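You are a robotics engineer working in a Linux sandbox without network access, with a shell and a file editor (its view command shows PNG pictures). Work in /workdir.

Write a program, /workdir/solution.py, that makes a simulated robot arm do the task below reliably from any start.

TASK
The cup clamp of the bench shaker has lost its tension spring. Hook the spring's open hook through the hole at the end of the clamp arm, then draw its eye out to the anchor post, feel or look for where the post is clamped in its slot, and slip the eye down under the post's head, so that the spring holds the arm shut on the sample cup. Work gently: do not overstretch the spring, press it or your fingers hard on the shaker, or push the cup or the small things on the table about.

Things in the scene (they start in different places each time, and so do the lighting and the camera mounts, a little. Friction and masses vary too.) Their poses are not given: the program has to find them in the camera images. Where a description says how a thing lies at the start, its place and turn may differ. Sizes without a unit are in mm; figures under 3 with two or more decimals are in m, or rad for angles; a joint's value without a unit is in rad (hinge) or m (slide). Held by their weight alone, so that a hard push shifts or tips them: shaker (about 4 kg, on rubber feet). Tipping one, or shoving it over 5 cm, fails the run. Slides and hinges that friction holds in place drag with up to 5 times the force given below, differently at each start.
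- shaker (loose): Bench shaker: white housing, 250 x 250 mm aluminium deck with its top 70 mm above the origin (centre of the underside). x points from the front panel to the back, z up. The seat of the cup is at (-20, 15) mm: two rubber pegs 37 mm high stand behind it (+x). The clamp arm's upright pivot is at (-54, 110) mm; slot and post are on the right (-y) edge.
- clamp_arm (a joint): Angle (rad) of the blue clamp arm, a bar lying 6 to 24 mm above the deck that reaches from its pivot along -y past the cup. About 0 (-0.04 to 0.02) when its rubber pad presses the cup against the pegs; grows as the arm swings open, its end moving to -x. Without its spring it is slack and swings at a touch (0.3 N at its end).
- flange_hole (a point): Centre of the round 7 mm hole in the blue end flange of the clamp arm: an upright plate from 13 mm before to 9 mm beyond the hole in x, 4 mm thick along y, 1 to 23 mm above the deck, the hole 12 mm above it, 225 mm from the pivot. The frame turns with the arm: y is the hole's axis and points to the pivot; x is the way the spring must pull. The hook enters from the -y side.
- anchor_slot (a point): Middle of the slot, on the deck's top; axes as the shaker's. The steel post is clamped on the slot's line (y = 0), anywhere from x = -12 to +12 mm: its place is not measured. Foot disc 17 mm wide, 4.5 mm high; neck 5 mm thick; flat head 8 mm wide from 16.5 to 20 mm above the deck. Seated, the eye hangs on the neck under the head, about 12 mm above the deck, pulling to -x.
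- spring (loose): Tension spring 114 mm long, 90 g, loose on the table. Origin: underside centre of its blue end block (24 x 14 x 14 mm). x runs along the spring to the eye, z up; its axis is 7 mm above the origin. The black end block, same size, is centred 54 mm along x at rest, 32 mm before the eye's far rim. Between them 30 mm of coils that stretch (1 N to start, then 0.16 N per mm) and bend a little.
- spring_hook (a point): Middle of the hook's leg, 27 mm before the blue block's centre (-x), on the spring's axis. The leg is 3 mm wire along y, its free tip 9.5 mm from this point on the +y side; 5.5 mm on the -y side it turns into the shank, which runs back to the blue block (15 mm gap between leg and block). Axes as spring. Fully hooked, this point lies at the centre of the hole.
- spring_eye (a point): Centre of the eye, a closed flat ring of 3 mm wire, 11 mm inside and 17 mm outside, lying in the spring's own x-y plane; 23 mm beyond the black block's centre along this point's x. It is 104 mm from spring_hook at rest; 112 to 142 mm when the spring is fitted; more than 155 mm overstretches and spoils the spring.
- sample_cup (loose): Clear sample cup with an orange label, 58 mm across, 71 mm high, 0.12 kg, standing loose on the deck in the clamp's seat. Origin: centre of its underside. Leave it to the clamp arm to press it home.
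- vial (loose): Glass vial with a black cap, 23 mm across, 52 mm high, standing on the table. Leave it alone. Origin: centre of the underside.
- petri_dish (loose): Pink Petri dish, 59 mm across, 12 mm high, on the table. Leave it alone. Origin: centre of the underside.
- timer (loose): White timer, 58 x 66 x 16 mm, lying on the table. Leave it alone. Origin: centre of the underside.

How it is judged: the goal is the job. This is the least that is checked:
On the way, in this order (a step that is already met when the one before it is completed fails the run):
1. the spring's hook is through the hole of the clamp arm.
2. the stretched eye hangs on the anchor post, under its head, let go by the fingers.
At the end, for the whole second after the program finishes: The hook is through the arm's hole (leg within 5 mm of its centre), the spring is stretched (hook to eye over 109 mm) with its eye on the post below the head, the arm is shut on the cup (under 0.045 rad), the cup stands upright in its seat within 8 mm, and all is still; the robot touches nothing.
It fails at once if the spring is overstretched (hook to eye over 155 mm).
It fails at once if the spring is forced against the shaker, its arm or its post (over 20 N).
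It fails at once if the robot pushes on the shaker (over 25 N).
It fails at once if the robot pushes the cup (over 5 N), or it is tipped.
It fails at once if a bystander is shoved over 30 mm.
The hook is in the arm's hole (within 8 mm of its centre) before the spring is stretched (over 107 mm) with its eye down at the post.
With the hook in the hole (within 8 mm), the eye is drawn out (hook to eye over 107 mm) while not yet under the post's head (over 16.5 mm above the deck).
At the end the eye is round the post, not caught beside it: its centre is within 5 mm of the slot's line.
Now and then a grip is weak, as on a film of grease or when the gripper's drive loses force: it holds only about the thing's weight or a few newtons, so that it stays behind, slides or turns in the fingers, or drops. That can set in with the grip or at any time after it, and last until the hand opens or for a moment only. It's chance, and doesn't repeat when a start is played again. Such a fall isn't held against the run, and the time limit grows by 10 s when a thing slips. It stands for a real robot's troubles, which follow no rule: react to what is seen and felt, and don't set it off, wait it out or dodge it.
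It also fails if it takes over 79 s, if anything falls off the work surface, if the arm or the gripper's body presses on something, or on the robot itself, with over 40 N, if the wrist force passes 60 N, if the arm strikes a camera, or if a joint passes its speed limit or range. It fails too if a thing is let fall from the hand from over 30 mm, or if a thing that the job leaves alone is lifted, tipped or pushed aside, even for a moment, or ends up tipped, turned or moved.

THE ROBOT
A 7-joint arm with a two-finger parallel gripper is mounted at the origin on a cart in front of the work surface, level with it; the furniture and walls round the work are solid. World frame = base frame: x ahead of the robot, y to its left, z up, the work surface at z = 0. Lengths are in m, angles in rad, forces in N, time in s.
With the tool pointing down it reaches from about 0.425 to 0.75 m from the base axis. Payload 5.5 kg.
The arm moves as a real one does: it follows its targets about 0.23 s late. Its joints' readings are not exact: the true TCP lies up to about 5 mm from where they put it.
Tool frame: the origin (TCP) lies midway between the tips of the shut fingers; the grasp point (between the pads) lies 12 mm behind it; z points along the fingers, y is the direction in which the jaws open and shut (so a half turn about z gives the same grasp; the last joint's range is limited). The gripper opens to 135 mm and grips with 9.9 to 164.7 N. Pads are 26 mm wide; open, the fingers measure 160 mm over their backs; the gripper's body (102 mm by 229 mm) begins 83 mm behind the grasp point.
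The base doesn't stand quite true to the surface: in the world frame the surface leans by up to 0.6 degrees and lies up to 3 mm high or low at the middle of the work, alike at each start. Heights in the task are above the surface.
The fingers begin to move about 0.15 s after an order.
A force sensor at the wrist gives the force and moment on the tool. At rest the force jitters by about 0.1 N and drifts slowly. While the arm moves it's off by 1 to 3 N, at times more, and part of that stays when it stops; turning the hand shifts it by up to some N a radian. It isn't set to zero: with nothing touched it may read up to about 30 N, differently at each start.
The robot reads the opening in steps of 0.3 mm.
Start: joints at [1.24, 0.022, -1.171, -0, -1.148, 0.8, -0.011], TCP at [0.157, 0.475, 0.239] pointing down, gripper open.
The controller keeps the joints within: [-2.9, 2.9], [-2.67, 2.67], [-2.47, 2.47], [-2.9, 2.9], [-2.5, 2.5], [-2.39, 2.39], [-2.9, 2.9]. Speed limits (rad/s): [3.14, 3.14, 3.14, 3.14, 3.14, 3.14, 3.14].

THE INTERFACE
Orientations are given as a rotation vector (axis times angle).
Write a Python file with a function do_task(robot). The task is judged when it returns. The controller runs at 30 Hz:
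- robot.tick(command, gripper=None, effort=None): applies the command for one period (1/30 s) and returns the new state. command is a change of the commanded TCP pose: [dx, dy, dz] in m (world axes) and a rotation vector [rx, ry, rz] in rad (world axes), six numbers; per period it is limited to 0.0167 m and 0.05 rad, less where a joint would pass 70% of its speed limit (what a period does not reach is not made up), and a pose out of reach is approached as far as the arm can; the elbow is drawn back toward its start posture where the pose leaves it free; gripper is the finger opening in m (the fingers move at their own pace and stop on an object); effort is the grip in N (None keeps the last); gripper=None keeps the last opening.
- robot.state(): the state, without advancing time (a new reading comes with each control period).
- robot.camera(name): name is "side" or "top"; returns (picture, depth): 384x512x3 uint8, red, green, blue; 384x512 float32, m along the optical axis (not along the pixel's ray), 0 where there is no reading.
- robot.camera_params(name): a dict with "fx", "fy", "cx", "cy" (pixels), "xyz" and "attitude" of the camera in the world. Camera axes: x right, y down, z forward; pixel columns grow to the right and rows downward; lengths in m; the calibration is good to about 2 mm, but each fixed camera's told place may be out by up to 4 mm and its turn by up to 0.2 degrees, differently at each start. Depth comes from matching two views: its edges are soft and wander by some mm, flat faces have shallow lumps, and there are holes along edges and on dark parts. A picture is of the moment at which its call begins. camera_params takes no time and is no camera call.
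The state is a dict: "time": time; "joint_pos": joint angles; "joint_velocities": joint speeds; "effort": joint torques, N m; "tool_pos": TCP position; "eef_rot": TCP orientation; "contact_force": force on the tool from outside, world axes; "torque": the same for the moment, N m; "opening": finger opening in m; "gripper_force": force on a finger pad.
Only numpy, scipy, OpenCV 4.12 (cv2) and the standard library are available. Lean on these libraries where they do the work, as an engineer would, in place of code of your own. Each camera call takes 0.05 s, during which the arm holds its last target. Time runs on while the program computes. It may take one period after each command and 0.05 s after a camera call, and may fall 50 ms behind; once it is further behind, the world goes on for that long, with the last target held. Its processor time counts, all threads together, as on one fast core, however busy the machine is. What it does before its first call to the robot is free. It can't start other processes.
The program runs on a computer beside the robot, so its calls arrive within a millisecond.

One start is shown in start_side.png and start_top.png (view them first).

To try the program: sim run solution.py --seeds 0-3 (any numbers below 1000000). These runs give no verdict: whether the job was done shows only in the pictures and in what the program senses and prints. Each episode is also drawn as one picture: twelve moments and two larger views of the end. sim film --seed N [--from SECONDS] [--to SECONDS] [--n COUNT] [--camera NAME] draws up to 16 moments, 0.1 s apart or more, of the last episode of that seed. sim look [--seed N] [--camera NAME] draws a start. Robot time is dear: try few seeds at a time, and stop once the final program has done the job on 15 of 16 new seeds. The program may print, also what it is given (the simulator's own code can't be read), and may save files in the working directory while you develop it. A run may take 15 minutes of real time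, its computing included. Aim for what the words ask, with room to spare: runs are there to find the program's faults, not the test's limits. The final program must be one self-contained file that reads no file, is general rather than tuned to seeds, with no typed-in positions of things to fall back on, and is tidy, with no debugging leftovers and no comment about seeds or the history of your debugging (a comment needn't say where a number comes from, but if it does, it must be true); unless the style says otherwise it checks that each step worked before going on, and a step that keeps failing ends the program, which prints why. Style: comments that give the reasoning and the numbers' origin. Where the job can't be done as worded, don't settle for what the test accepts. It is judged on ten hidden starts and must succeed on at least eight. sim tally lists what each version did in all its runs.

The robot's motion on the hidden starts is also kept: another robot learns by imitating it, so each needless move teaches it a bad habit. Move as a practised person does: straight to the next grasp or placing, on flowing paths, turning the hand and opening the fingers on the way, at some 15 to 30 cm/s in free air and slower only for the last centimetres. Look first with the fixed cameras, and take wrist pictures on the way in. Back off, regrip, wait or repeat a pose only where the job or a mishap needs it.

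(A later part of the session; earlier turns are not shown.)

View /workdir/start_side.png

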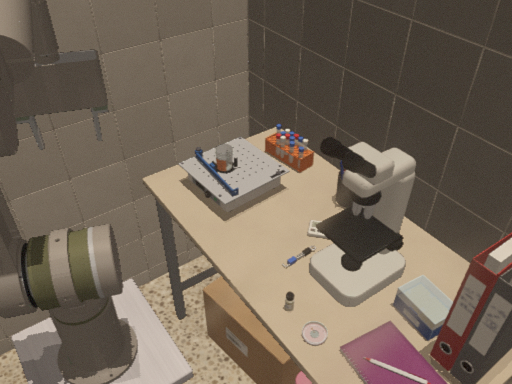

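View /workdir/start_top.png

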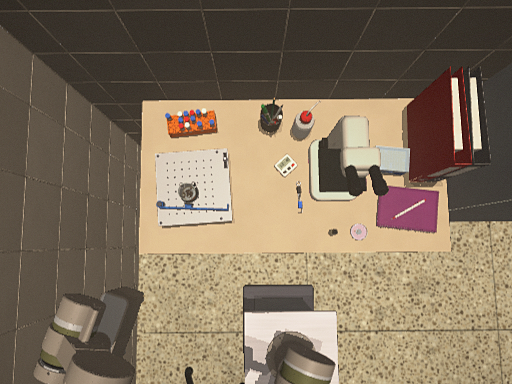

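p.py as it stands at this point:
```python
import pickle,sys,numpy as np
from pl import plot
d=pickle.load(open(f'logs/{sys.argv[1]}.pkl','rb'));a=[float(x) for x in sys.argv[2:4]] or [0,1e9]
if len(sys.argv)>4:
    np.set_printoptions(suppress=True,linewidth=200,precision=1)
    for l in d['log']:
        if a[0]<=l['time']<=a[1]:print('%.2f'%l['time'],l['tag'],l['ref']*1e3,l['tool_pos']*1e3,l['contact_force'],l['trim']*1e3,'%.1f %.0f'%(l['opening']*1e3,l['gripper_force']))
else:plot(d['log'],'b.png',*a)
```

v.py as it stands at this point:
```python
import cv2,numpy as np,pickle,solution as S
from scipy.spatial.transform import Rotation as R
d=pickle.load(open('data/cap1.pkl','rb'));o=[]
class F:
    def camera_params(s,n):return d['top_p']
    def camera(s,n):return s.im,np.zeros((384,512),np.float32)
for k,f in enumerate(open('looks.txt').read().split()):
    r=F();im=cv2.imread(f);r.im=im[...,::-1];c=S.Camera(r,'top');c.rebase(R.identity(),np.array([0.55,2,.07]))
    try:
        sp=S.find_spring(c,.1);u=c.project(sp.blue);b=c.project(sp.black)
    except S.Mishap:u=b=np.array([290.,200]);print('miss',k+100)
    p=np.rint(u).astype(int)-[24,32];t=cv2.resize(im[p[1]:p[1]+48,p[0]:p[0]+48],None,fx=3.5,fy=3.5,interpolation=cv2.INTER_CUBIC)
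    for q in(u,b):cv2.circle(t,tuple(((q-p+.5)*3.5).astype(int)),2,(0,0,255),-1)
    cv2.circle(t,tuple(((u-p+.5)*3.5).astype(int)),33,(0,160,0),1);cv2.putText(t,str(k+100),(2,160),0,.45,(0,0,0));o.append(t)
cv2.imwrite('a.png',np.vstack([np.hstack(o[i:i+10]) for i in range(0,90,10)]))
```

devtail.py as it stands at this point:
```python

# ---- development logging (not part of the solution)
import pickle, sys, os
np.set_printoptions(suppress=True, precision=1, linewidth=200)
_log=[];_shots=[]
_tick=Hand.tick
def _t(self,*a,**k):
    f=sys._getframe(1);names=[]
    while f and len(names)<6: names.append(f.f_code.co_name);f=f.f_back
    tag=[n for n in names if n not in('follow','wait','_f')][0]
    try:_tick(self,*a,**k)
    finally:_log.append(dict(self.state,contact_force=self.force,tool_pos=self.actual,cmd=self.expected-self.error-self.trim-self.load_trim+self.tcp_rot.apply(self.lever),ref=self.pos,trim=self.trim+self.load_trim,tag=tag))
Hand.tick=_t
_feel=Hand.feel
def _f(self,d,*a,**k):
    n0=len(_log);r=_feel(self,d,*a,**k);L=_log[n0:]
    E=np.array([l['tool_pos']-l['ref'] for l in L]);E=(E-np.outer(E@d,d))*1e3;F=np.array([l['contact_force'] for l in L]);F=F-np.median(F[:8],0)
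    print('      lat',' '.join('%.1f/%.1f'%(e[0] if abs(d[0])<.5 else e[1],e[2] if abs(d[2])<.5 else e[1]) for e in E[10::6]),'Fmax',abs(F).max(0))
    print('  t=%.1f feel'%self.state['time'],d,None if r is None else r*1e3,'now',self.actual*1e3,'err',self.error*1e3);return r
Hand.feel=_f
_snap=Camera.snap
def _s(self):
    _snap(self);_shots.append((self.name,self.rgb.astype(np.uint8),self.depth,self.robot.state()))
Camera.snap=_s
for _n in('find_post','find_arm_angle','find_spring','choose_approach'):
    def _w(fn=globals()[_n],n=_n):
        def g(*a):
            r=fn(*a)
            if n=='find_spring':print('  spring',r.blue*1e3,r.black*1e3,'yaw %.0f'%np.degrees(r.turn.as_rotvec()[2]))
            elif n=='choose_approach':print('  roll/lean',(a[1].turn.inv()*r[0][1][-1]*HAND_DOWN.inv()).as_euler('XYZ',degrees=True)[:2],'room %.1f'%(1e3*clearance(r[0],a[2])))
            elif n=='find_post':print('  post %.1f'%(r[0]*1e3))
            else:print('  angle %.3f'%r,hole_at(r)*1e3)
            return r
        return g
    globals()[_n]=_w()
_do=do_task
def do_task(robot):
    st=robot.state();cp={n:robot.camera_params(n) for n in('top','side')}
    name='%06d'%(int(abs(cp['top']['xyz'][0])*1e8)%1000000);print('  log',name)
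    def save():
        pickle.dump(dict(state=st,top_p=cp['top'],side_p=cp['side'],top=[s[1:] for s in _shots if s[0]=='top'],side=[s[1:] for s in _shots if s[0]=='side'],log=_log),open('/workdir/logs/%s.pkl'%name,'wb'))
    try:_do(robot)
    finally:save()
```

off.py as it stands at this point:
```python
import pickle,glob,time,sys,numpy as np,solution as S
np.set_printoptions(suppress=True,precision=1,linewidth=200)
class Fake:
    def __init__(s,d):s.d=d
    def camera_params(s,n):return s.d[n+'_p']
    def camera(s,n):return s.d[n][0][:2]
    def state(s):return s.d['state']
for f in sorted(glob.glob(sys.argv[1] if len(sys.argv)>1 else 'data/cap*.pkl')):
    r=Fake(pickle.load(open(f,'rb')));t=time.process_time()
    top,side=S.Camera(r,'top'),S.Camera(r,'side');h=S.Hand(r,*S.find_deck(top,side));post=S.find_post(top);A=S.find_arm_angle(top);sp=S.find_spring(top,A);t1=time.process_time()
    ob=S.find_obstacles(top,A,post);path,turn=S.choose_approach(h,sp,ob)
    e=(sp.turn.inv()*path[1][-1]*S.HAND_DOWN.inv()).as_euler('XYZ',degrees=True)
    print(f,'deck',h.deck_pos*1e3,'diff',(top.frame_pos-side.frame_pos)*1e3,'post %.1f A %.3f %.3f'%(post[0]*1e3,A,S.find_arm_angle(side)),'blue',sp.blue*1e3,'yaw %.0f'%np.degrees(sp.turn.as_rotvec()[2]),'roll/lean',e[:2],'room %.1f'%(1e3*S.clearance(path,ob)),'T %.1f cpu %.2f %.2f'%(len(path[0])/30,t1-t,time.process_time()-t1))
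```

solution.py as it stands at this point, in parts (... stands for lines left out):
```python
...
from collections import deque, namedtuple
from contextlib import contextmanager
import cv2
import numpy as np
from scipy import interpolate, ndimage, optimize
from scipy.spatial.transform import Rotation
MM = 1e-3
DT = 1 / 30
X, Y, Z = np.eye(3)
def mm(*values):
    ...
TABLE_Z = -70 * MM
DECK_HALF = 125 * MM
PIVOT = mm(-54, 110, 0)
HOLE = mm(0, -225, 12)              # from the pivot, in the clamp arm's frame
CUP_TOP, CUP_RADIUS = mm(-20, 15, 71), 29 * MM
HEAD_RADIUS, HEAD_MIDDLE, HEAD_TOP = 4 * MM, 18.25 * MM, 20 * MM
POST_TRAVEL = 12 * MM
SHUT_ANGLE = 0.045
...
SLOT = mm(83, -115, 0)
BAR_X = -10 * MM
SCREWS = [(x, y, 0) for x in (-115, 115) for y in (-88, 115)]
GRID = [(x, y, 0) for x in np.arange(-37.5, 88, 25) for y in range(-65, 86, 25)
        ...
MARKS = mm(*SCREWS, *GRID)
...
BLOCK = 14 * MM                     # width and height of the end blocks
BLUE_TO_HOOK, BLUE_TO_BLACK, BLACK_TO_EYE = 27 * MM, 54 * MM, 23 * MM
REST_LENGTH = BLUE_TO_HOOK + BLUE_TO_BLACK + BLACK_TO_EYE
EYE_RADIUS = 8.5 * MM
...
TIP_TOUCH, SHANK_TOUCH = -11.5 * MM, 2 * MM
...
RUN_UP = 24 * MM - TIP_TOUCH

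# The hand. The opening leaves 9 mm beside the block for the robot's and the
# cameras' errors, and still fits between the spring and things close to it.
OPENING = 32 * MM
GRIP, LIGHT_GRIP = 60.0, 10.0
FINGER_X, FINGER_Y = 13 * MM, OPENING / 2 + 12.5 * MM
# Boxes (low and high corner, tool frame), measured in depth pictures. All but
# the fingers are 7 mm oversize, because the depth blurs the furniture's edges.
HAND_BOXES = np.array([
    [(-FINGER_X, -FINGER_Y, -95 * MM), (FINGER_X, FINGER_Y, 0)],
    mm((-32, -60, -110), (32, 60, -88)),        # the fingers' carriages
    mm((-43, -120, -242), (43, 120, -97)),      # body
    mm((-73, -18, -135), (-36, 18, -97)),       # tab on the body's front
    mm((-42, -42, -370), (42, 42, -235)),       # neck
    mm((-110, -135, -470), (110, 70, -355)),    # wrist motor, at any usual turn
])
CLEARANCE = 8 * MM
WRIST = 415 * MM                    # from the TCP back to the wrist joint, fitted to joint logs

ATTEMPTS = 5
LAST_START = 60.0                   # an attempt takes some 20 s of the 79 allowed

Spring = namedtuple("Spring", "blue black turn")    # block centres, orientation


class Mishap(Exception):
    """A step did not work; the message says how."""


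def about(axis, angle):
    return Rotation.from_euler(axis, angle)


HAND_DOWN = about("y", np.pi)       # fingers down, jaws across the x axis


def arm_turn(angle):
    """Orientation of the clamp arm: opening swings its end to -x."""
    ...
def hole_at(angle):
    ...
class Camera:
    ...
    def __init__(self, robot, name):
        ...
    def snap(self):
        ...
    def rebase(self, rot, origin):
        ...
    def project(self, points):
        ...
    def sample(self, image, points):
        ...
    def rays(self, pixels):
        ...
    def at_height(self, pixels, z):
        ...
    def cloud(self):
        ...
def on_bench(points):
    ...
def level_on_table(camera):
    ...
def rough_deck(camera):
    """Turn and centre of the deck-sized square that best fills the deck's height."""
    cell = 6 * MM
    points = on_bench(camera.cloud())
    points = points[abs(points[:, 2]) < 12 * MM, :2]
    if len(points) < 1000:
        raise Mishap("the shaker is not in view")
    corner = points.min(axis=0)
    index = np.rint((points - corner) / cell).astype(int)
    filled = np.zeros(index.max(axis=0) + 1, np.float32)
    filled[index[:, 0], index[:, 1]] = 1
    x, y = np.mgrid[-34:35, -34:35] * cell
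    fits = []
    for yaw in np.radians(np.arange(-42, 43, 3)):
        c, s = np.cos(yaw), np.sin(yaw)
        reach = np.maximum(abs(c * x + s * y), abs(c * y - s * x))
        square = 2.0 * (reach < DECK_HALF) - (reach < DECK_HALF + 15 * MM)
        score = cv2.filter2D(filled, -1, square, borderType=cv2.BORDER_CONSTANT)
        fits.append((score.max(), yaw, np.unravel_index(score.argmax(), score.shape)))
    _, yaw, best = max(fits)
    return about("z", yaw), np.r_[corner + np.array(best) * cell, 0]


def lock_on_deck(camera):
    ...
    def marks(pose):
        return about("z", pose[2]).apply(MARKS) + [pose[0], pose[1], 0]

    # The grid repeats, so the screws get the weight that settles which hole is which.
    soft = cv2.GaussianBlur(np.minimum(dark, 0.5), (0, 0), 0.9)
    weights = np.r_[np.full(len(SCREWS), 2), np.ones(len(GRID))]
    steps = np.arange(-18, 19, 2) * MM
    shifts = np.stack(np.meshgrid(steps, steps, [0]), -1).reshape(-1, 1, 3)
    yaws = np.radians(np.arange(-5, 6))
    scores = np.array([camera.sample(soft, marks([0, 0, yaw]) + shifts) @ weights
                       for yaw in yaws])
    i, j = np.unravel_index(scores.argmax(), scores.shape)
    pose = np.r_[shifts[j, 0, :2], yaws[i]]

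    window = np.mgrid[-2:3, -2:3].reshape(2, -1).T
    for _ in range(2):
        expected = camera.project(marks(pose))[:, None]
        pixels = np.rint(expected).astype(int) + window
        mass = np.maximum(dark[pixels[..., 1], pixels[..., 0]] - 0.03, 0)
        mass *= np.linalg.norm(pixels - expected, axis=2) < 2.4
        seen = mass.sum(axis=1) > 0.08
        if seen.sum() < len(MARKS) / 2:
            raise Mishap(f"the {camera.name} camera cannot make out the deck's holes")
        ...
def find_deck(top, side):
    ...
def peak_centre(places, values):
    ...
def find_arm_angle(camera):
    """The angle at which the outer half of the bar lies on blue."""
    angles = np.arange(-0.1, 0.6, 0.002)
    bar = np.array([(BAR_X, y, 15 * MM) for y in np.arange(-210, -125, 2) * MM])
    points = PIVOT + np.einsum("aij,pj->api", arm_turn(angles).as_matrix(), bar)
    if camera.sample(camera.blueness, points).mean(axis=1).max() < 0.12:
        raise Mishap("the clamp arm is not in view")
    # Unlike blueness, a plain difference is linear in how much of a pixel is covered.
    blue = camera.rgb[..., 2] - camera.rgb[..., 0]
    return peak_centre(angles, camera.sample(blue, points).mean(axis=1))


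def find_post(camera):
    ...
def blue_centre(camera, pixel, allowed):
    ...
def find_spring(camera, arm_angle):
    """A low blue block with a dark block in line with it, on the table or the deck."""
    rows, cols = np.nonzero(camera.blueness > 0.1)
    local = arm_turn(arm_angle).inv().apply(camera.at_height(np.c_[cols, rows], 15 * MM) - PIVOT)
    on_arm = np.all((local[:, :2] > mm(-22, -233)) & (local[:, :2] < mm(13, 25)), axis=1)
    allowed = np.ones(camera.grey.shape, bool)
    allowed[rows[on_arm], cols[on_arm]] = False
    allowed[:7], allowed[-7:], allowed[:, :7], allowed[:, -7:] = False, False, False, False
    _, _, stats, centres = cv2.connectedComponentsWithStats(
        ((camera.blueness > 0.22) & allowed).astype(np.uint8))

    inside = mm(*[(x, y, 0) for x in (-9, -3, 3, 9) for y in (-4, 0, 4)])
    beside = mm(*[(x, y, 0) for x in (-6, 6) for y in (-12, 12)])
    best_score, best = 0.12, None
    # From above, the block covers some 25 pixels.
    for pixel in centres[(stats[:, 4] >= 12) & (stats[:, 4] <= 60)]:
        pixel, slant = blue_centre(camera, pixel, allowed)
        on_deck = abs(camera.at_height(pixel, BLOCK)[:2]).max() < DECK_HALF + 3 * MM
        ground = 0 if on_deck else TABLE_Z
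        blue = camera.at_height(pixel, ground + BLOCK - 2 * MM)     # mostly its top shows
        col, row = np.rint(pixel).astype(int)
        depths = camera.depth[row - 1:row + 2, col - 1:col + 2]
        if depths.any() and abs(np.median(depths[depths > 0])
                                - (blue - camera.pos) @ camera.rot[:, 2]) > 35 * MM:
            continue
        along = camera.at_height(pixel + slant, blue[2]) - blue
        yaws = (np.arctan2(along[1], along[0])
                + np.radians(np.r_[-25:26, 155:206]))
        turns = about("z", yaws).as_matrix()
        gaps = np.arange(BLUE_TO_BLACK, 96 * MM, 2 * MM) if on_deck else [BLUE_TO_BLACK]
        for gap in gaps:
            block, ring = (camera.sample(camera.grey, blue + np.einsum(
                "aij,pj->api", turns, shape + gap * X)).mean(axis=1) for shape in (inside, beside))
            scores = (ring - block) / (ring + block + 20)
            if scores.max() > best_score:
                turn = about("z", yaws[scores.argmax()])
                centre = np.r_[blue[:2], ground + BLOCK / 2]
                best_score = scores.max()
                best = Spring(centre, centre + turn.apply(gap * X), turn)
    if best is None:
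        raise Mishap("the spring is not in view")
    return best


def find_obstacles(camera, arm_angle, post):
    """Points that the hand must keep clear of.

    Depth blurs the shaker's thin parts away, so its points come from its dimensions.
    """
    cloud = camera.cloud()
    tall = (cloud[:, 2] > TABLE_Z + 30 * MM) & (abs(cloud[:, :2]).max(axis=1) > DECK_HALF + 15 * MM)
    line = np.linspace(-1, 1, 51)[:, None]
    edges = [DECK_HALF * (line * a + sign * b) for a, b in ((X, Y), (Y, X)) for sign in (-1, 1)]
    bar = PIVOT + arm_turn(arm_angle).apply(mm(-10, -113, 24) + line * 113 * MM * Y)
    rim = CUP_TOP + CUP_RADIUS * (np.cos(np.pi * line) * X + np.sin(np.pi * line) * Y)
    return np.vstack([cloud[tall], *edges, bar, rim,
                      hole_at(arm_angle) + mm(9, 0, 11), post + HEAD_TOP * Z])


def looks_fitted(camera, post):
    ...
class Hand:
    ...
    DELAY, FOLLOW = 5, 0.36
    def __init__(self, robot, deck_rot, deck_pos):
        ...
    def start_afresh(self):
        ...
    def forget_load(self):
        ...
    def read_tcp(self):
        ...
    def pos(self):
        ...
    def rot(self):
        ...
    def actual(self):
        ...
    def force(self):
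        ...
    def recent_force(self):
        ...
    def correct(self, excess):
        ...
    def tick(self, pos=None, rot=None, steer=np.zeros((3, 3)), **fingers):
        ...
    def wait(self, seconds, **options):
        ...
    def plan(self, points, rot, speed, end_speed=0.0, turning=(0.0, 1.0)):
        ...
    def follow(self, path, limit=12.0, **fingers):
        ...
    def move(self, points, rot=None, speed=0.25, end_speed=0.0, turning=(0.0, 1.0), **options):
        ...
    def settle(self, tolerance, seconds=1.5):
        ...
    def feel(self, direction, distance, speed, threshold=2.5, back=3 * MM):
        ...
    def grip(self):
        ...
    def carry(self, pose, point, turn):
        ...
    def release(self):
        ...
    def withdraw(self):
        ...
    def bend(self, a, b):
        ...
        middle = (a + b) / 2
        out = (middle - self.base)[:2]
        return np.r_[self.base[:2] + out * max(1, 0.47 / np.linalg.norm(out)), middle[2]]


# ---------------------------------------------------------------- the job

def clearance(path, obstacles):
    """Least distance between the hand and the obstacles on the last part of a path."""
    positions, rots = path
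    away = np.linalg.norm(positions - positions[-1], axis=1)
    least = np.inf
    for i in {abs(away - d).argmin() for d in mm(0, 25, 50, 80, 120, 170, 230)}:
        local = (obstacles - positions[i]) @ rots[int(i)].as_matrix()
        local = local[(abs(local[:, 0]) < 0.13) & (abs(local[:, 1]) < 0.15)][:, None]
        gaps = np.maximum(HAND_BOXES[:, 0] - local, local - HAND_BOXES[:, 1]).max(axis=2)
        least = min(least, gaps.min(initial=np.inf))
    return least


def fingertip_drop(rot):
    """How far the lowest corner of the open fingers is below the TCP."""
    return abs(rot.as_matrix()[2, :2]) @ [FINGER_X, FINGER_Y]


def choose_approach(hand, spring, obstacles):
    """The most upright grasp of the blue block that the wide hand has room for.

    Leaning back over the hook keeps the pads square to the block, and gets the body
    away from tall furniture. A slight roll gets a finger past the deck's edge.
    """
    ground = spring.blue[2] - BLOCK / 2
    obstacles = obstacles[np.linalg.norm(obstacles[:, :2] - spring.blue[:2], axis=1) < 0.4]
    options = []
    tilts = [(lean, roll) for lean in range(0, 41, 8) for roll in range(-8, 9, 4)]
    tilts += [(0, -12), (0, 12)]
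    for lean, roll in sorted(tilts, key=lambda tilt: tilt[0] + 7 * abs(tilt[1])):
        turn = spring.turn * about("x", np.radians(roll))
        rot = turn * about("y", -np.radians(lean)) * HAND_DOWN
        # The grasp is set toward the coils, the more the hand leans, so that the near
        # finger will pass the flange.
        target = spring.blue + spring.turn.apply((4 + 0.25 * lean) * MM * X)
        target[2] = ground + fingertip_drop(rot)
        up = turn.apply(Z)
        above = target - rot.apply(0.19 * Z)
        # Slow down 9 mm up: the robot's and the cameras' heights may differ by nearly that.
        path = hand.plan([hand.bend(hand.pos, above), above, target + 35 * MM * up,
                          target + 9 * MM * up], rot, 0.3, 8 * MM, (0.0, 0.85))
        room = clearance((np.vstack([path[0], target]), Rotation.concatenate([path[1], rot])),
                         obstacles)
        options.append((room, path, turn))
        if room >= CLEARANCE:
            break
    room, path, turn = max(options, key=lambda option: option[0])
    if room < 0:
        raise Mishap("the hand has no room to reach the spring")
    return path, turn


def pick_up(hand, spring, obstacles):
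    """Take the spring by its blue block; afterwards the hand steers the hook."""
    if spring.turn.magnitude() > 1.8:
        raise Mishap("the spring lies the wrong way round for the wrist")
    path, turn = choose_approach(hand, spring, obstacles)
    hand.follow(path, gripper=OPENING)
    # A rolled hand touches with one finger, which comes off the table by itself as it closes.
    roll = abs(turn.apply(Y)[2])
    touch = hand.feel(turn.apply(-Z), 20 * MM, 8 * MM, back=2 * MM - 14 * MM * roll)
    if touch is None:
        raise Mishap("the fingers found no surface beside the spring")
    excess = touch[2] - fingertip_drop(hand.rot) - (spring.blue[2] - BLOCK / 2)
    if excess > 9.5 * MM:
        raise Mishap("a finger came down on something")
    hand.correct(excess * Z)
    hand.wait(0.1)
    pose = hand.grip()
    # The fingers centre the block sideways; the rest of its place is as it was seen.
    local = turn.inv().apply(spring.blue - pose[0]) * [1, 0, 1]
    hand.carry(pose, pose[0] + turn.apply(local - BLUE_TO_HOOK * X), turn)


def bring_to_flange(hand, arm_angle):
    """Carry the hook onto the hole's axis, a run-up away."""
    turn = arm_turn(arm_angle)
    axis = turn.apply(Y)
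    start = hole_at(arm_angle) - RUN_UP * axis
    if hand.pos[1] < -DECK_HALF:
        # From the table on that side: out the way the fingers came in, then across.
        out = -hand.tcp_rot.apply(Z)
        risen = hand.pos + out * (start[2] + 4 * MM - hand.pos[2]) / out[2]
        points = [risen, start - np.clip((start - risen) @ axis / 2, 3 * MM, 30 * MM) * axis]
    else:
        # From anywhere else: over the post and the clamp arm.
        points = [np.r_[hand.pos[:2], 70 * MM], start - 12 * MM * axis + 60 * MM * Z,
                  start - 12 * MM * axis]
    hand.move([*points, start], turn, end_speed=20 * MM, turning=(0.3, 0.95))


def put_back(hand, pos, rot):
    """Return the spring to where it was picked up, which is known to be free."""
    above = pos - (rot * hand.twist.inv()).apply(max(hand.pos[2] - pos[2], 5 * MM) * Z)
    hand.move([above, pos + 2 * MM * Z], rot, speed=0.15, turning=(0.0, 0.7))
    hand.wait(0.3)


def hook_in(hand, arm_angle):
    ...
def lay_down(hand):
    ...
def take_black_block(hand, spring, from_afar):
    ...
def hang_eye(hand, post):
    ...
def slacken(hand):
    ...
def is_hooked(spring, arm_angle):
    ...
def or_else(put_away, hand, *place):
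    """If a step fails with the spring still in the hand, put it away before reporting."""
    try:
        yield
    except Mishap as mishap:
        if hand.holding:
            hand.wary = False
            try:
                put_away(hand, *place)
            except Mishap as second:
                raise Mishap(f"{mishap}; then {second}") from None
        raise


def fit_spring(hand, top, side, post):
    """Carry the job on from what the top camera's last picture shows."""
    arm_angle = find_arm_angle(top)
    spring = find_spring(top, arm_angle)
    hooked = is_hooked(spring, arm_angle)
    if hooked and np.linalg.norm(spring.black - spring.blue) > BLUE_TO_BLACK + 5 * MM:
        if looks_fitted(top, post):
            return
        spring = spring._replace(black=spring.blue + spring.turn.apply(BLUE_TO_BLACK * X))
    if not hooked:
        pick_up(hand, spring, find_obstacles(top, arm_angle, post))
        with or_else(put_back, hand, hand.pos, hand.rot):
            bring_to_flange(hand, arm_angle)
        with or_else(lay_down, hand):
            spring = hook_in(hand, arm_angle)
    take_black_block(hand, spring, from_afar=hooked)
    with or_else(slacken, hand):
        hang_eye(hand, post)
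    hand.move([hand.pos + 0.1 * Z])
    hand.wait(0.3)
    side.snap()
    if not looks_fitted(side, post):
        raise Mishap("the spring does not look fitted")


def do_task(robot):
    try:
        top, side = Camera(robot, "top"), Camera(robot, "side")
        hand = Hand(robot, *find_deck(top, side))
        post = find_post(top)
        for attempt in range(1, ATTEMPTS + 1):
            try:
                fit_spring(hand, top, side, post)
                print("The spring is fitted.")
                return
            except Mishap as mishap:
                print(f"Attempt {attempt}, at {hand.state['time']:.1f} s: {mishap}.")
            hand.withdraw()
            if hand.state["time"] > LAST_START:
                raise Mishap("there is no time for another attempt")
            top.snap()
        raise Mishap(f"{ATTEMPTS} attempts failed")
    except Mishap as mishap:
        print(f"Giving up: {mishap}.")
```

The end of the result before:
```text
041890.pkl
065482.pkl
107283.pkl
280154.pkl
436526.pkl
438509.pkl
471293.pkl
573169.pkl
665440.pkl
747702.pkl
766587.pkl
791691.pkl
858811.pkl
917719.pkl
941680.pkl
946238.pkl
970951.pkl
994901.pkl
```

```bash
cd /workdir; python3 p.py 858811 3.2 4 t; echo; python3 p.py 573169 3.6 4.5 t; echo;python3 p.py 573169 12.3 13 t; python3 -c "
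import pickle,numpy as np
for n in('858811','573169'):
  d=pickle.load(open(f'logs/{n}.pkl','rb'));print(d['log'][-1]['joint_pos'],d['log'][-1]['torque'],d['log'][-5]['torque'])"
```

```text
3.21 pick_up [ -95.6 -329.6   37.8] [-129.4 -297.3   78.8] [-11.6   2.7   6.9] [0. 0. 0.] 32.0 0
3.24 pick_up [ -89.5 -330.3   30. ] [-125.  -303.1   74.3] [-11.3   3.3   7.6] [0. 0. 0.] 32.0 0
3.27 pick_up [ -83.5 -330.9   22.3] [-120.3 -308.3   69.2] [-11.3   3.2   6.4] [0. 0. 0.] 32.0 0
3.31 pick_up [ -77.9 -331.6   14.7] [-115.3 -312.9   63.7] [-11.3   2.7   6.1] [0. 0. 0.] 32.0 0
3.34 pick_up [ -72.8 -332.2    7.6] [-110.1 -316.9   57.6] [-11.7   3.    6.4] [0. 0. 0.] 32.0 0
3.38 pick_up [ -68.1 -332.7    0.8] [-104.8 -320.4   51.3] [-11.4   2.4   6.7] [0. 0. 0.] 32.0 0
3.41 pick_up [ -63.9 -333.2   -5.7] [ -99.3 -323.5   44.8] [-11.3   2.8   5.9] [0. 0. 0.] 32.0 0
3.44 pick_up [ -60.1 -333.7  -11.8] [ -93.9 -326.1   38.2] [-10.6   2.3   5.1] [0. 0. 0.] 32.0 0
3.48 pick_up [ -56.8 -334.2  -17.5] [ -88.7 -328.3   31.4] [-11.    3.5   5.9] [0. 0. 0.] 32.0 0
3.51 pick_up [ -53.9 -334.6  -22.9] [ -83.6 -330.1   24.7] [-9.8  3.2  5.1] [0. 0. 0.] 32.0 0
3.54 pick_up [ -51.4 -335.   -27.9] [ -78.8 -331.6   18.1] [-9.7  3.9  3.7] [0. 0. 0.] 32.0 0
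3.58 pick_up [ -49.4 -335.3  -32.4] [ -74.3 -333.    11.6] [-10.9   4.7   4.7] [0. 0. 0.] 32.0 0
3.61 pick_up [ -47.8 -335.7  -36.6] [ -70.2 -334.2    5.3] [-11.6   4.6   5.2] [0. 0. 0.] 32.0 0
3.64 pick_up [ -46.5 -335.9  -40.3] [ -66.4 -335.4   -0.7] [-10.2   3.4   5.3] [0. 0. 0.] 32.0 0
3.67 pick_up [ -45.6 -336.2  -43.6] [ -63.1 -336.5   -6.5] [-10.2   3.2   4.9] [0. 0. 0.] 32.0 0
3.71 pick_up [ -45.1 -336.4  -46.3] [ -60.1 -337.5  -11.9] [-10.1   4.2   4. ] [0. 0. 0.] 32.0 0
3.74 pick_up [ -44.7 -336.5  -48.6] [ -57.5 -338.3  -17. ] [-10.3   4.2   6.3] [0. 0. 0.] 32.0 0
3.77 pick_up [ -44.6 -336.7  -50.3] [ -55.3 -339.   -21.8] [-10.2   3.4   5.5] [0. 0. 0.] 32.0 0
3.81 pick_up [ -44.5 -336.7  -51.5] [ -53.4 -339.5  -26.2] [-11.6   4.3   6.4] [0. 0. 0.] 32.0 1
3.81 pick_up [ -44.5 -336.8  -52.2] [ -53.4 -339.5  -26.2] [-11.6   4.3   6.4] [0. 0. 0.] 32.0 1

3.62 pick_up [  -0.  -159.7  -16.2] [ -26.6 -156.2   37.5] [ 1.  -0.8  7.5] [0. 0. 0.] 32.0 0
3.65 pick_up [   2.3 -159.7  -21.9] [ -22.3 -157.6   30.1] [ 1.  -0.1  6.6] [0. 0. 0.] 32.0 0
3.68 pick_up [   4.4 -159.7  -27.1] [ -18.3 -158.7   22.8] [ 0.7 -0.2  4.8] [0. 0. 0.] 32.0 0
3.72 pick_up [   6.  -159.5  -31.9] [ -14.5 -159.5   15.7] [ 1.7 -0.7  3. ] [0. 0. 0.] 32.0 0
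3.75 pick_up [   7.4 -159.4  -36.2] [ -11.1 -160.2    8.9] [ 1.  -0.9  5.1] [0. 0. 0.] 32.0 0
3.78 pick_up [   8.5 -159.2  -40. ] [  -8.  -160.7    2.3] [ 1.3 -1.1  5.1] [0. 0. 0.] 32.0 0
3.82 pick_up [   9.2 -159.   -43.3] [  -5.  -161.3   -3.8] [-0.7 -4.2  7.4] [0. 0. 0.] 32.0 2
3.85 pick_up [   9.8 -158.8  -46. ] [  -2.3 -161.7   -9.3] [ 0.1 -6.   8.9] [0. 0. 0.] 32.0 2
3.88 pick_up [  10.1 -158.6  -48.3] [   0.1 -162.2  -14.5] [-0.  -4.2  7.6] [0. 0. 0.] 32.0 2
3.92 pick_up [  10.3 -158.4  -50. ] [   2.1 -162.5  -19.5] [-0.2 -4.3  8.4] [0. 0. 0.] 32.0 2
3.95 pick_up [  10.4 -158.2  -51.2] [   3.7 -162.8  -24.3] [ 0.4 -4.6  7.7] [0. 0. 0.] 32.0 2
3.98 pick_up [  10.5 -158.2  -51.9] [   5.2 -163.1  -28.7] [ 0.1 -4.   7.3] [0. 0. 0.] 32.0 2
4.02 feel [  10.5 -158.1  -52.1] [   6.5 -163.2  -32.6] [-1.1 -7.1  9.1] [0. 0. 0.] 32.0 3
4.05 feel [   9.5 -160.8  -32.1] [   7.5 -163.3  -36. ] [-1.5 -9.  10.3] [0. 0. 0.] 32.0 5
4.08 feel [   9.5 -160.8  -32.1] [   8.5 -163.4  -38.6] [-0.8 -8.7  9.9] [0. 0. 0.] 32.0 5
4.12 feel [   9.5 -160.8  -32.1] [   8.9 -163.5  -39.9] [-1.3 -9.1 10.3] [0. 0. 0.] 32.0 4
4.15 release [   9.5 -160.8  -32.1] [   8.9 -163.5  -40.2] [  0.3 -10.   10.8] [0. 0. 0.] 32.0 5
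4.18 move [   9.4 -160.8  -31.8] [   9.  -163.5  -40.2] [ -0.1 -10.4  10.4] [0. 0. 0.] 32.0 5
4.22 move [   9.1 -160.8  -31.3] [   9.  -163.4  -40.1] [ -0.2 -11.3   9.8] [0. 0. 0.] 32.0 6
4.25 move [   8.7 -160.7  -30.4] [   9.1 -163.4  -39.9] [ -2.5 -11.2   4.9] [0. 0. 0.] 32.0 5
4.28 move [   8.2 -160.7  -29.3] [   9.2 -163.4  -39.7] [ -2.5 -11.    1.6] [0. 0. 0.] 31.8 5
4.32 move [   7.5 -160.7  -27.8] [   9.  -163.3  -39.5] [  1.6 -12.2  -1.9] [0. 0. 0.] 31.8 6
4.35 move [   6.7 -160.6  -26.1] [   8.8 -163.3  -39.2] [  2.6 -11.1  -1. ] [0. 0. 0.] 31.8 5
4.38 move [   5.8 -160.6  -24.1] [   8.5 -163.3  -38.9] [  4.5 -11.1  -0.7] [0. 0. 0.] 32.0 5
4.42 move [   4.7 -160.6  -21.8] [   8.3 -163.3  -38.1] [  3.7 -11.   -0.5] [0. 0. 0.] 32.0 5
4.45 move [   3.5 -160.5  -19.2] [   7.8 -163.2  -37.1] [  3.8 -10.4  -0.2] [0. 0. 0.] 32.0 5
4.48 move [   2.1 -160.5  -16.4] [   7.2 -163.2  -35.8] [  3.7 -10.4  -0.8] [0. 0. 0.] 32.0 5

12.32 pick_up [ -41.7 -153.8   60.7] [ -73.2 -113.5   99.3] [ 0.4 -0.8  6.4] [0. 0. 0.] 32.0 0
12.35 pick_up [ -36.5 -156.2   52.7] [ -68.9 -119.8   95.3] [-0.2 -0.8  7.5] [0. 0. 0.] 32.0 0
12.38 pick_up [ -31.4 -157.5   44.2] [ -64.4 -125.7   90.7] [0.8 0.1 6.4] [0. 0. 0.] 32.0 0
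12.42 pick_up [ -26.4 -158.    35.6] [ -59.9 -131.2   85.5] [ 1.3 -0.1  7. ] [0. 0. 0.] 32.0 0
12.45 pick_up [ -21.6 -158.4   27. ] [ -55.  -136.    79.9] [2.6 0.3 7.7] [0. 0. 0.] 32.0 0
12.48 pick_up [ -17.1 -158.8   18.7] [ -50.2 -140.2   73.6] [1.8 0.7 6. ] [0. 0. 0.] 32.0 0
12.52 pick_up [ -12.9 -159.1   10.8] [ -45.3 -143.8   66.9] [0.6 0.5 5.7] [0. 0. 0.] 32.0 0
12.55 pick_up [  -9.2 -159.4    3.4] [ -40.4 -146.9   59.8] [ 1.1 -0.5  6.3] [0. 0. 0.] 32.0 0
12.58 pick_up [  -5.7 -159.5   -3.6] [ -35.5 -149.4   52.4] [ 1.8 -1.3  5.7] [0. 0. 0.] 32.0 0
12.62 pick_up [  -2.7 -159.7  -10.1] [ -30.8 -151.5   45. ] [ 1.6 -0.2  4.6] [0. 0. 0.] 32.0 0
12.65 pick_up [   0.  -159.7  -16.3] [ -26.3 -153.2   37.5] [ 1.9 -1.1  6.1] [0. 0. 0.] 32.0 0
12.68 pick_up [   2.4 -159.7  -21.9] [ -22.  -154.6   30. ] [ 2.7 -0.4  6.3] [0. 0. 0.] 32.0 0
12.72 pick_up [   4.4 -159.6  -27.1] [ -17.9 -155.7   22.7] [1.4 0.2 5.2] [0. 0. 0.] 32.0 0
12.75 pick_up [   6.1 -159.5  -31.9] [ -14.2 -156.5   15.7] [ 1.4 -1.3  4.8] [0. 0. 0.] 32.0 0
12.78 pick_up [   7.4 -159.4  -36.2] [ -10.7 -157.2    8.8] [ 1.  -0.4  4.1] [0. 0. 0.] 32.0 0
12.82 pick_up [   8.5 -159.2  -40. ] [  -7.5 -157.7    2.3] [ 1.4 -0.9  4.2] [0. 0. 0.] 32.0 0
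12.82 pick_up [   9.3 -159.   -43.3] [  -7.5 -157.7    2.3] [ 1.4 -0.9  4.2] [0. 0. 0.] 32.0 0
[-0.17304964 -0.61521047 -2.23876115  0.07892803 -1.02300574 -0.06017837
 -0.2849658 ] [0.02256273 0.82132667 0.02860574] [0.05134337 0.87381891 0.05694888]
[-0.02737587 -0.39345713 -1.96489656  0.04239507 -1.020848    0.11374002
  0.24895691] [ 0.13105124  0.6385004  -0.03981778] [ 0.1364096   0.65767762 -0.0288365 ]
```

```bash
cd /workdir; cat > v.py <<'E'
import pickle,numpy as np,cv2,solution as S
from scipy.spatial.transform import Rotation as R
np.set_printoptions(suppress=True,precision=1,linewidth=200)
d=pickle.load(open('logs/858811.pkl','rb'))
class Fake:
    def camera_params(s,n):return d[n+'_p']
    def camera(s,n):return d[n][0][:2]
    def state(s):return d['state']
r=Fake();top,side=S.Camera(r,'top'),S.Camera(r,'side');h=S.Hand(r,*S.find_deck(top,side))
l=d['log'][-1];rot=h.deck_rot.inv()*R.from_rotvec(l['eef_rot']);p=l['tool_pos'];print(p*1e3)
g=np.arange(60,-60,-.2)*1e-3;X,Y=np.meshgrid(g+p[0]+.02,g+p[1]-.02,indexing='ij');uv=top.project(np.stack([X,Y,X*0-.028],-1)).astype(np.float32)
im=cv2.remap(top.rgb,uv[...,0],uv[...,1],cv2.INTER_CUBIC).clip(0,255).astype(np.uint8)[...,::-1].copy()
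px=lambda q:(int((p[1]+.04-q[1])/.0002),int((p[0]+.08-q[0])/.0002))
for q in top.cloud():
    if -.045<q[2]<0:cv2.circle(im,px(q),2,(0,0,255),-1)
cv2.polylines(im,[np.array([px(p+rot.apply([a*.013,b*.0285,0])) for a,b in((1,1),(1,-1),(-1,-1),(-1,1))])],True,(0,255,0))
cv2.imwrite('a.png',im)
E
python3 v.py
```

View /workdir/a.png

```text
[ -53.4 -339.5  -26.2]
```

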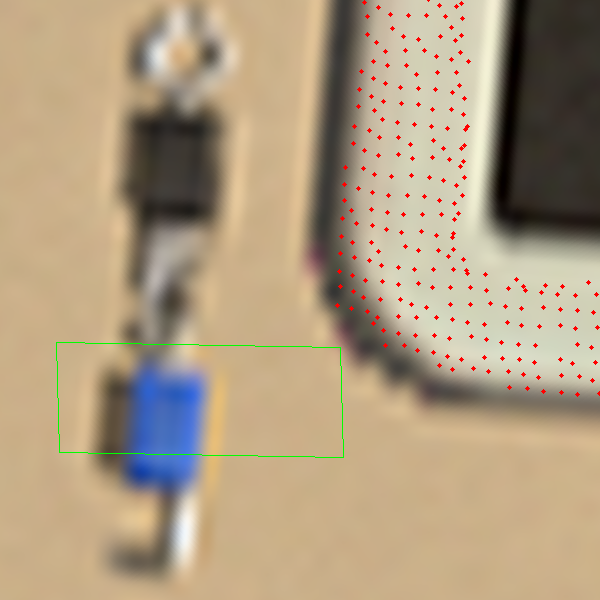

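```bash
cd /workdir; python3 - <<'E'
s=open('solution.py').read()
def rep(a,b,n=1):
    global s
    assert s.count(a)==n,a
    s=s.replace(a,b)
def between(a,b,new):
    global s
    i=s.index(a);j=s.index(b);s=s[:i]+new+s[j:]
between("# Boxes (low and high","WRIST =",'''# Boxes (low and high corner) in the tool frame; the body's were measured in depth pictures.
FINGER_BOXES = np.array([[(-FINGER_X, -FINGER_Y, -95 * MM), (FINGER_X, FINGER_Y, 0)]])
BODY_BOXES = mm(((-25, -55, -104), (25, 55, -95)),          # the fingers' carriages
                ((-36, -113, -235), (36, 113, -104)),       # body
                ((-66, -12, -128), (-36, 12, -104)),        # tab on the body's front
                ((-35, -35, -370), (35, 35, -235)),         # neck
                ((-105, -130, -465), (105, 65, -360)))      # wrist motor, at any usual turn
# Enough for the robot's and the cameras' errors together, and for cutting corners at speed.
BODY_ROOM, FINGER_ROOM = 10 * MM, 13 * MM
''')
rep('''class Mishap(Exception):
    """A step did not work; the message says how."""
''','''class Mishap(Exception):
    """A step did not work, but may after another look; the message says how."""


class Stuck(Exception):
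    """There is no use in going on; the message says why."""
''')
for m in ("the shaker is not","f\"the {camera.name} camera","the clamp arm is not in view","the spring is not in view","the spring lies the wrong","there is no time","f\"{ATTEMPTS}"):
    m=m if m.startswith('f"') else '"'+m
    rep("Mishap("+m,"Stuck("+m)
rep('''    except Mishap as mishap:
        print(f"Giving up: {mishap}.")''','''    except (Mishap, Stuck) as reason:
        print(f"Giving up: {reason}.")''')
rep('''    """Points that the hand must keep clear of.

    Depth blurs the shaker's thin parts away, so its points come from its dimensions.
    """''','''    """Points that the hand must keep clear of, and how uncertain each one is.

    Depth blurs edges by some 7 mm and loses the shaker's thin parts altogether, so the
    shaker's points come from its dimensions.
    """''')
rep("TABLE_Z + 30 * MM) &","TABLE_Z + 25 * MM) &")
rep('''    return np.vstack([cloud[tall], *edges, bar, rim,
                      hole_at(arm_angle) + mm(9, 0, 11), post + HEAD_TOP * Z])
''','''    shaker = np.vstack([*edges, bar, rim, hole_at(arm_angle) + mm(9, 0, 11), post + HEAD_TOP * Z])
    return np.vstack([np.c_[cloud[tall], np.full(tall.sum(), 7 * MM)],
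                      np.c_[shaker, np.zeros(len(shaker))]])
''')
between("def clearance(","def fingertip_drop",'''def clearance(boxes, poses, obstacles):
    """Least gap between parts of the hand and the obstacles, and its side (tool y, +1 or -1)."""
    least, side = np.inf, 0
    for pos, rot in poses:
        local = (obstacles[:, :3] - pos) @ rot.as_matrix()
        near = (abs(local[:, 0]) < 0.13) & (abs(local[:, 1]) < 0.15)
        local = local[near, None]
        gaps = np.maximum(boxes[:, 0] - local, local - boxes[:, 1]).max(axis=2).min(axis=1)
        gaps -= obstacles[near, 3]
        if gaps.min(initial=np.inf) < least:
            least, side = gaps.min(), np.sign(local[gaps.argmin(), 0, 1])
    return least, side


''')
between("def choose_approach(","    # A rolled hand touches",'''def plan_approach(hand, spring, obstacles, lean, roll):
    """The way to the blue block for a hand tilted by these angles (degrees)."""
    turn = spring.turn * about("x", np.radians(roll))
    rot = turn * about("y", -np.radians(lean)) * HAND_DOWN
    up, out = turn.apply(Z), rot.apply(-Z)
    # The grasp is set toward the coils, the more the hand leans, so that the near
    # finger will pass the flange.
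    target = spring.blue + spring.turn.apply((4 + 0.25 * lean) * MM * X)
    target[2] += fingertip_drop(rot) - BLOCK / 2
    # The creep starts 9 mm up: the robot's and the cameras' heights may differ by nearly that.
    hover = target + 9 * MM * up

    finger_room, side = clearance(FINGER_BOXES, [(target, rot), (hover + 20 * MM * up, rot)], obstacles)
    if finger_room >= FINGER_ROOM - 2 * MM:
        aside, last = np.zeros(3), [hover + 26 * MM * up, hover]
    else:
        # Come down to one side of the tight spot, and stop short above the block.
        aside = spring.turn.apply(side * (finger_room - FINGER_ROOM) * Y)
        last = [hover + aside + 90 * MM * out, hover + aside + BLOCK * out]
    above = target + aside + 0.19 * out
    path = hand.plan([hand.bend(hand.pos, above), above, *last], rot, 0.3, 8 * MM, (0.0, 0.85))

    away = np.linalg.norm(path[0] - target, axis=1)
    checked = {int(abs(away - d).argmin()) for d in mm(25, 50, 80, 120, 170, 230)}
    poses = [(target, rot)] + [(path[0][i], path[1][i]) for i in checked]
    # Touch guides the fingers in, so they can do with next to no room; the body cannot.
    spare = min(clearance(BODY_BOXES, poses, obstacles)[0] - BODY_ROOM, finger_room - 1 * MM)
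    return Approach(path, aside, turn, spare)


def choose_approach(hand, spring, obstacles):
    """The most upright grasp that the wide hand has room for, or else the roomiest.

    Leaning back over the hook keeps the pads square to the block, and gets the body
    away from tall furniture. A slight roll gets a finger past the deck's edge, but
    leaves less of the pads on the block.
    """
    obstacles = obstacles[np.linalg.norm(obstacles[:, :2] - spring.blue[:2], axis=1) < 0.35]
    tilts = [(lean, roll) for lean in range(0, 41, 8) for roll in range(-12, 13, 4)
             if abs(roll) < 12 or lean <= 16]
    options = []
    for lean, roll in sorted(tilts, key=lambda tilt: tilt[0] + 7 * abs(tilt[1])):
        options.append(plan_approach(hand, spring, obstacles, lean, roll))
        if options[-1].spare >= 0:
            break
    best = max(options, key=lambda option: option.spare)
    if best.spare < -BODY_ROOM:
        raise Stuck("the hand has no room to reach the spring")
    return best


def pick_up(hand, spring, obstacles):
    """Take the spring by its blue block; afterwards the hand steers the hook.

    Returns the sideways step that takes hand and spring clear of what is next to them.
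    """
    if spring.turn.magnitude() > 1.8:
        raise Stuck("the spring lies the wrong way round for the wrist")
    path, aside, turn, _ = choose_approach(hand, spring, obstacles)
    hand.follow(path, gripper=OPENING)
    if aside.any():
        # Slide in over the block, or as far as what is next to it allows.
        hand.feel(-aside / np.linalg.norm(aside), np.linalg.norm(aside), 15 * MM, back=2.5 * MM)
        hand.move([hand.pos + hand.rot.apply(BLOCK * Z)], speed=0.03, end_speed=8 * MM)
''')
rep('''turn.apply(local - BLUE_TO_HOOK * X), turn)
''','''turn.apply(local - BLUE_TO_HOOK * X), turn)

    # The hook's tip or the eye may lie under the edge of the deck, which overhangs.
    ends = hand.pos + aside + turn.apply([-TIP_TOUCH * Y, REST_LENGTH * X]) + EYE_RADIUS * Y
    ends = ends[ends[:, 0] > -DECK_HALF - 20 * MM]
    if spring.blue[1] < -DECK_HALF:
        aside = aside - ends[:, 1].max(initial=-DECK_HALF - 8 * MM) * Y - (DECK_HALF + 8 * MM) * Y
    return aside
''')
rep('''    ends = hand.pos + aside + turn.apply([-TIP_TOUCH * Y, REST_LENGTH * X]) + EYE_RADIUS * Y
    ends = ends[ends[:, 0] > -DECK_HALF - 20 * MM]
    if spring.blue[1] < -DECK_HALF:
        aside = aside - ends[:, 1].max(initial=-DECK_HALF - 8 * MM) * Y - (DECK_HALF + 8 * MM) * Y
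''','''    if spring.blue[1] < -DECK_HALF:
        ends = hand.pos + aside + turn.apply([np.zeros(3), REST_LENGTH * X])
        beside_deck = ends[ends[:, 0] > -DECK_HALF - 20 * MM]
        aside = aside - (beside_deck[:, 1] + DECK_HALF + 18 * MM).max(initial=0) * Y
''')
rep("# The hook's tip or the eye may lie under the edge of the deck, which overhangs.","# The hook and the eye reach 10 mm sideways, and may lie under the deck's overhang.")
between("def bring_to_flange(","def put_back(",'''def bring_to_flange(hand, aside, arm_angle):
    """Carry the hook onto the hole's axis, a run-up away."""
    turn = arm_turn(arm_angle)
    axis = turn.apply(Y)
    start = hole_at(arm_angle) - RUN_UP * axis
    clear = hand.pos + aside
    points = [clear + 8 * MM * Z] if aside.any() else []
    if clear[1] < -DECK_HALF:
        # From the table on that side: out the way the fingers came in, then across.
        out = hand.tcp_rot.apply(-Z)
        risen = clear + out * (start[2] + 4 * MM - clear[2]) / out[2]
        points += [risen, start - np.clip((start - risen) @ axis / 2, 3 * MM, 30 * MM) * axis]
    else:
        # From anywhere else: over the post and the clamp arm.
        points += [np.r_[clear[:2], 70 * MM], start - 12 * MM * axis + 60 * MM * Z,
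                   start - 12 * MM * axis]
    hand.move([*points, start], turn, end_speed=20 * MM, turning=(0.4, 0.95))


''')
rep('''        pick_up(hand, spring, find_obstacles(top, arm_angle, post))
        with or_else(put_back, hand, hand.pos, hand.rot):
            bring_to_flange(hand, arm_angle)''','''        aside = pick_up(hand, spring, find_obstacles(top, arm_angle, post))
        with or_else(put_back, hand, hand.pos + aside, hand.rot):
            bring_to_flange(hand, aside, arm_angle)''')
rep('''# block centres, orientation
''','''# block centres, orientation
Approach = namedtuple("Approach", "path aside turn spare")
''')
open('solution.py','w').write(s)
t=open('devtail.py').read()
t=t.replace("'room %.1f'%(1e3*clearance(r[0],a[2]))","'spare %.1f'%(1e3*r.spare),'aside',r.aside*1e3")
open('devtail.py','w').write(t)
t=open('off.py').read()
t=t.replace("path,turn=S.choose_approach(h,sp,ob)","path,aside,turn,spare=S.choose_approach(h,sp,ob)").replace("'room %.1f'%(1e3*S.clearance(path,ob))","'spare %.1f'%(1e3*spare),aside*1e3").replace("'deck',h.deck_pos*1e3,'diff',(top.frame_pos-side.frame_pos)*1e3,","")
open('off.py','w').write(t)
E
OMP_NUM_THREADS=1 python3 off.py 'logs/*.pkl';OMP_NUM_THREADS=1 python3 off.py
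```

```text
logs/041890.pkl post 93.5 A 0.134 0.128 blue [-110.8 -483.8  -63. ] yaw -43 roll/lean [ -0. -16.] spare 14.3 [0. 0. 0.] T 4.0 cpu 0.33 0.09
logs/065482.pkl post 84.9 A 0.132 0.121 blue [ -61.6 -145.5  -63. ] yaw -25 roll/lean [12. -8.] spare -0.0 [ -5.1 -10.9   0. ] T 3.4 cpu 0.19 0.16
logs/107283.pkl post 89.9 A 0.131 0.124 blue [ -28.5 -302.3  -63. ] yaw 5 roll/lean [-0. -8.] spare 1.8 [0. 0. 0.] T 3.2 cpu 0.24 0.05
logs/280154.pkl post 94.1 A 0.143 0.136 blue [  -0.  -172.7  -63. ] yaw -12 roll/lean [0. 0.] spare 14.6 [0. 0. 0.] T 3.3 cpu 0.20 0.04
logs/436526.pkl post 72.0 A 0.140 0.134 blue [ -17.8 -208.4  -63. ] yaw 48 roll/lean [-12. -16.] spare -5.6 [0. 0. 0.] T 3.0 cpu 0.21 0.31
logs/438509.pkl post 87.4 A 0.137 0.135 blue [   2.9 -273.5  -63. ] yaw -0 roll/lean [ -0. -16.] spare 14.8 [0. 0. 0.] T 3.4 cpu 0.21 0.05
logs/471293.pkl post 72.8 A 0.146 0.150 blue [-150.8 -143.4  -63. ] yaw -9 roll/lean [ 0. -8.] spare 6.3 [-0.9 -5.7  0. ] T 3.3 cpu 0.18 0.05
logs/573169.pkl post 73.6 A 0.157 0.147 blue [   1.5 -153.6  -63. ] yaw -20 roll/lean [  8. -24.] spare -0.9 [ -4.4 -12.2   0. ] T 3.6 cpu 0.18 0.30
logs/665440.pkl post 91.6 A 0.154 0.146 blue [ -34.7 -391.9  -63. ] yaw -15 roll/lean [ 0. -8.] spare 4.2 [0. 0. 0.] T 3.5 cpu 0.28 0.07
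logs/747702.pkl post 92.2 A 0.157 0.155 blue [-112.7 -250.3  -63. ] yaw 9 roll/lean [  0. -16.] spare 14.8 [0. 0. 0.] T 3.3 cpu 0.26 0.05
logs/766587.pkl post 74.6 A 0.139 0.133 blue [ -21.2 -152.5  -63. ] yaw 6 roll/lean [4. 0.] spare 1.1 [  1.2 -10.8   0. ] T 3.1 cpu 0.19 0.06
logs/791691.pkl post 73.9 A 0.131 0.129 blue [  54.6 -181.4  -63. ] yaw 18 roll/lean [-0.  0.] spare 0.2 [0. 0. 0.] T 3.1 cpu 0.18 0.06
logs/858811.pkl post 93.4 A 0.121 0.116 blue [ -56.5 -337.2  -63. ] yaw -1 roll/lean [ -4. -24.] spare -1.5 [ 0.2 13.5  0. ] T 3.4 cpu 0.20 0.32
logs/917719.pkl post 71.8 A 0.145 0.131 blue [ -75.6 -216.   -63. ] yaw 10 roll/lean [-0.  0.] spare 0.0 [0. 0. 0.] T 3.1 cpu 0.20 0.05
logs/941680.pkl post 75.1 A 0.136 0.128 blue [ -20.4 -144.8  -63. ] yaw 14 roll/lean [ 4. -8.] spare -5.8 [  4.2 -17.3   0. ] T 3.2 cpu 0.18 0.18
logs/946238.pkl post 87.9 A 0.115 0.108 blue [ -72.9 -304.7  -63. ] yaw 18 roll/lean [-0.  0.] spare 17.2 [0. 0. 0.] T 3.1 cpu 0.28 0.06
logs/970951.pkl post 81.4 A 0.118 0.108 blue [   2.7 -231.8  -63. ] yaw -30 roll/lean [ -0. -24.] spare 2.6 [0. 0. 0.] T 3.7 cpu 0.28 0.10
logs/994901.pkl post 78.9 A 0.139 0.132 blue [  26.9 -274.2  -63. ] yaw -20 roll/lean [ -0. -16.] spare 11.0 [0. 0. 0.] T 3.5 cpu 0.28 0.08
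data/cap0.pkl post 92.2 A 0.157 0.154 blue [-112.7 -250.3  -63. ] yaw 9 roll/lean [ -0. -16.] spare 14.8 [0. 0. 0.] T 3.3 cpu 0.28 0.08
data/cap1.pkl post 81.4 A 0.118 0.107 blue [   2.7 -231.8  -63. ] yaw -30 roll/lean [ -0. -24.] spare 2.6 [0. 0. 0.] T 3.7 cpu 0.28 0.10
data/cap2.pkl post 80.8 A 0.095 0.085 blue [ -75.1 -402.3  -63. ] yaw -9 roll/lean [ -0. -24.] spare 13.7 [0. 0. 0.] T 3.5 cpu 0.29 0.09
data/cap3.pkl post 87.4 A 0.137 0.137 blue [   2.9 -273.5  -63. ] yaw -0 roll/lean [  0. -16.] spare 14.8 [0. 0. 0.] T 3.4 cpu 0.27 0.07
data/cap4.pkl post 79.7 A 0.136 0.127 blue [  13.1 -208.8  -63. ] yaw 19 roll/lean [-12.   0.] spare 3.3 [0. 0. 0.] T 3.3 cpu 0.26 0.30
data/cap5.pkl post 79.9 A 0.095 0.092 blue [   3. -296.  -63.] yaw 28 roll/lean [  0. -32.] spare 1.0 [0. 0. 0.] T 3.3 cpu 0.26 0.11
```

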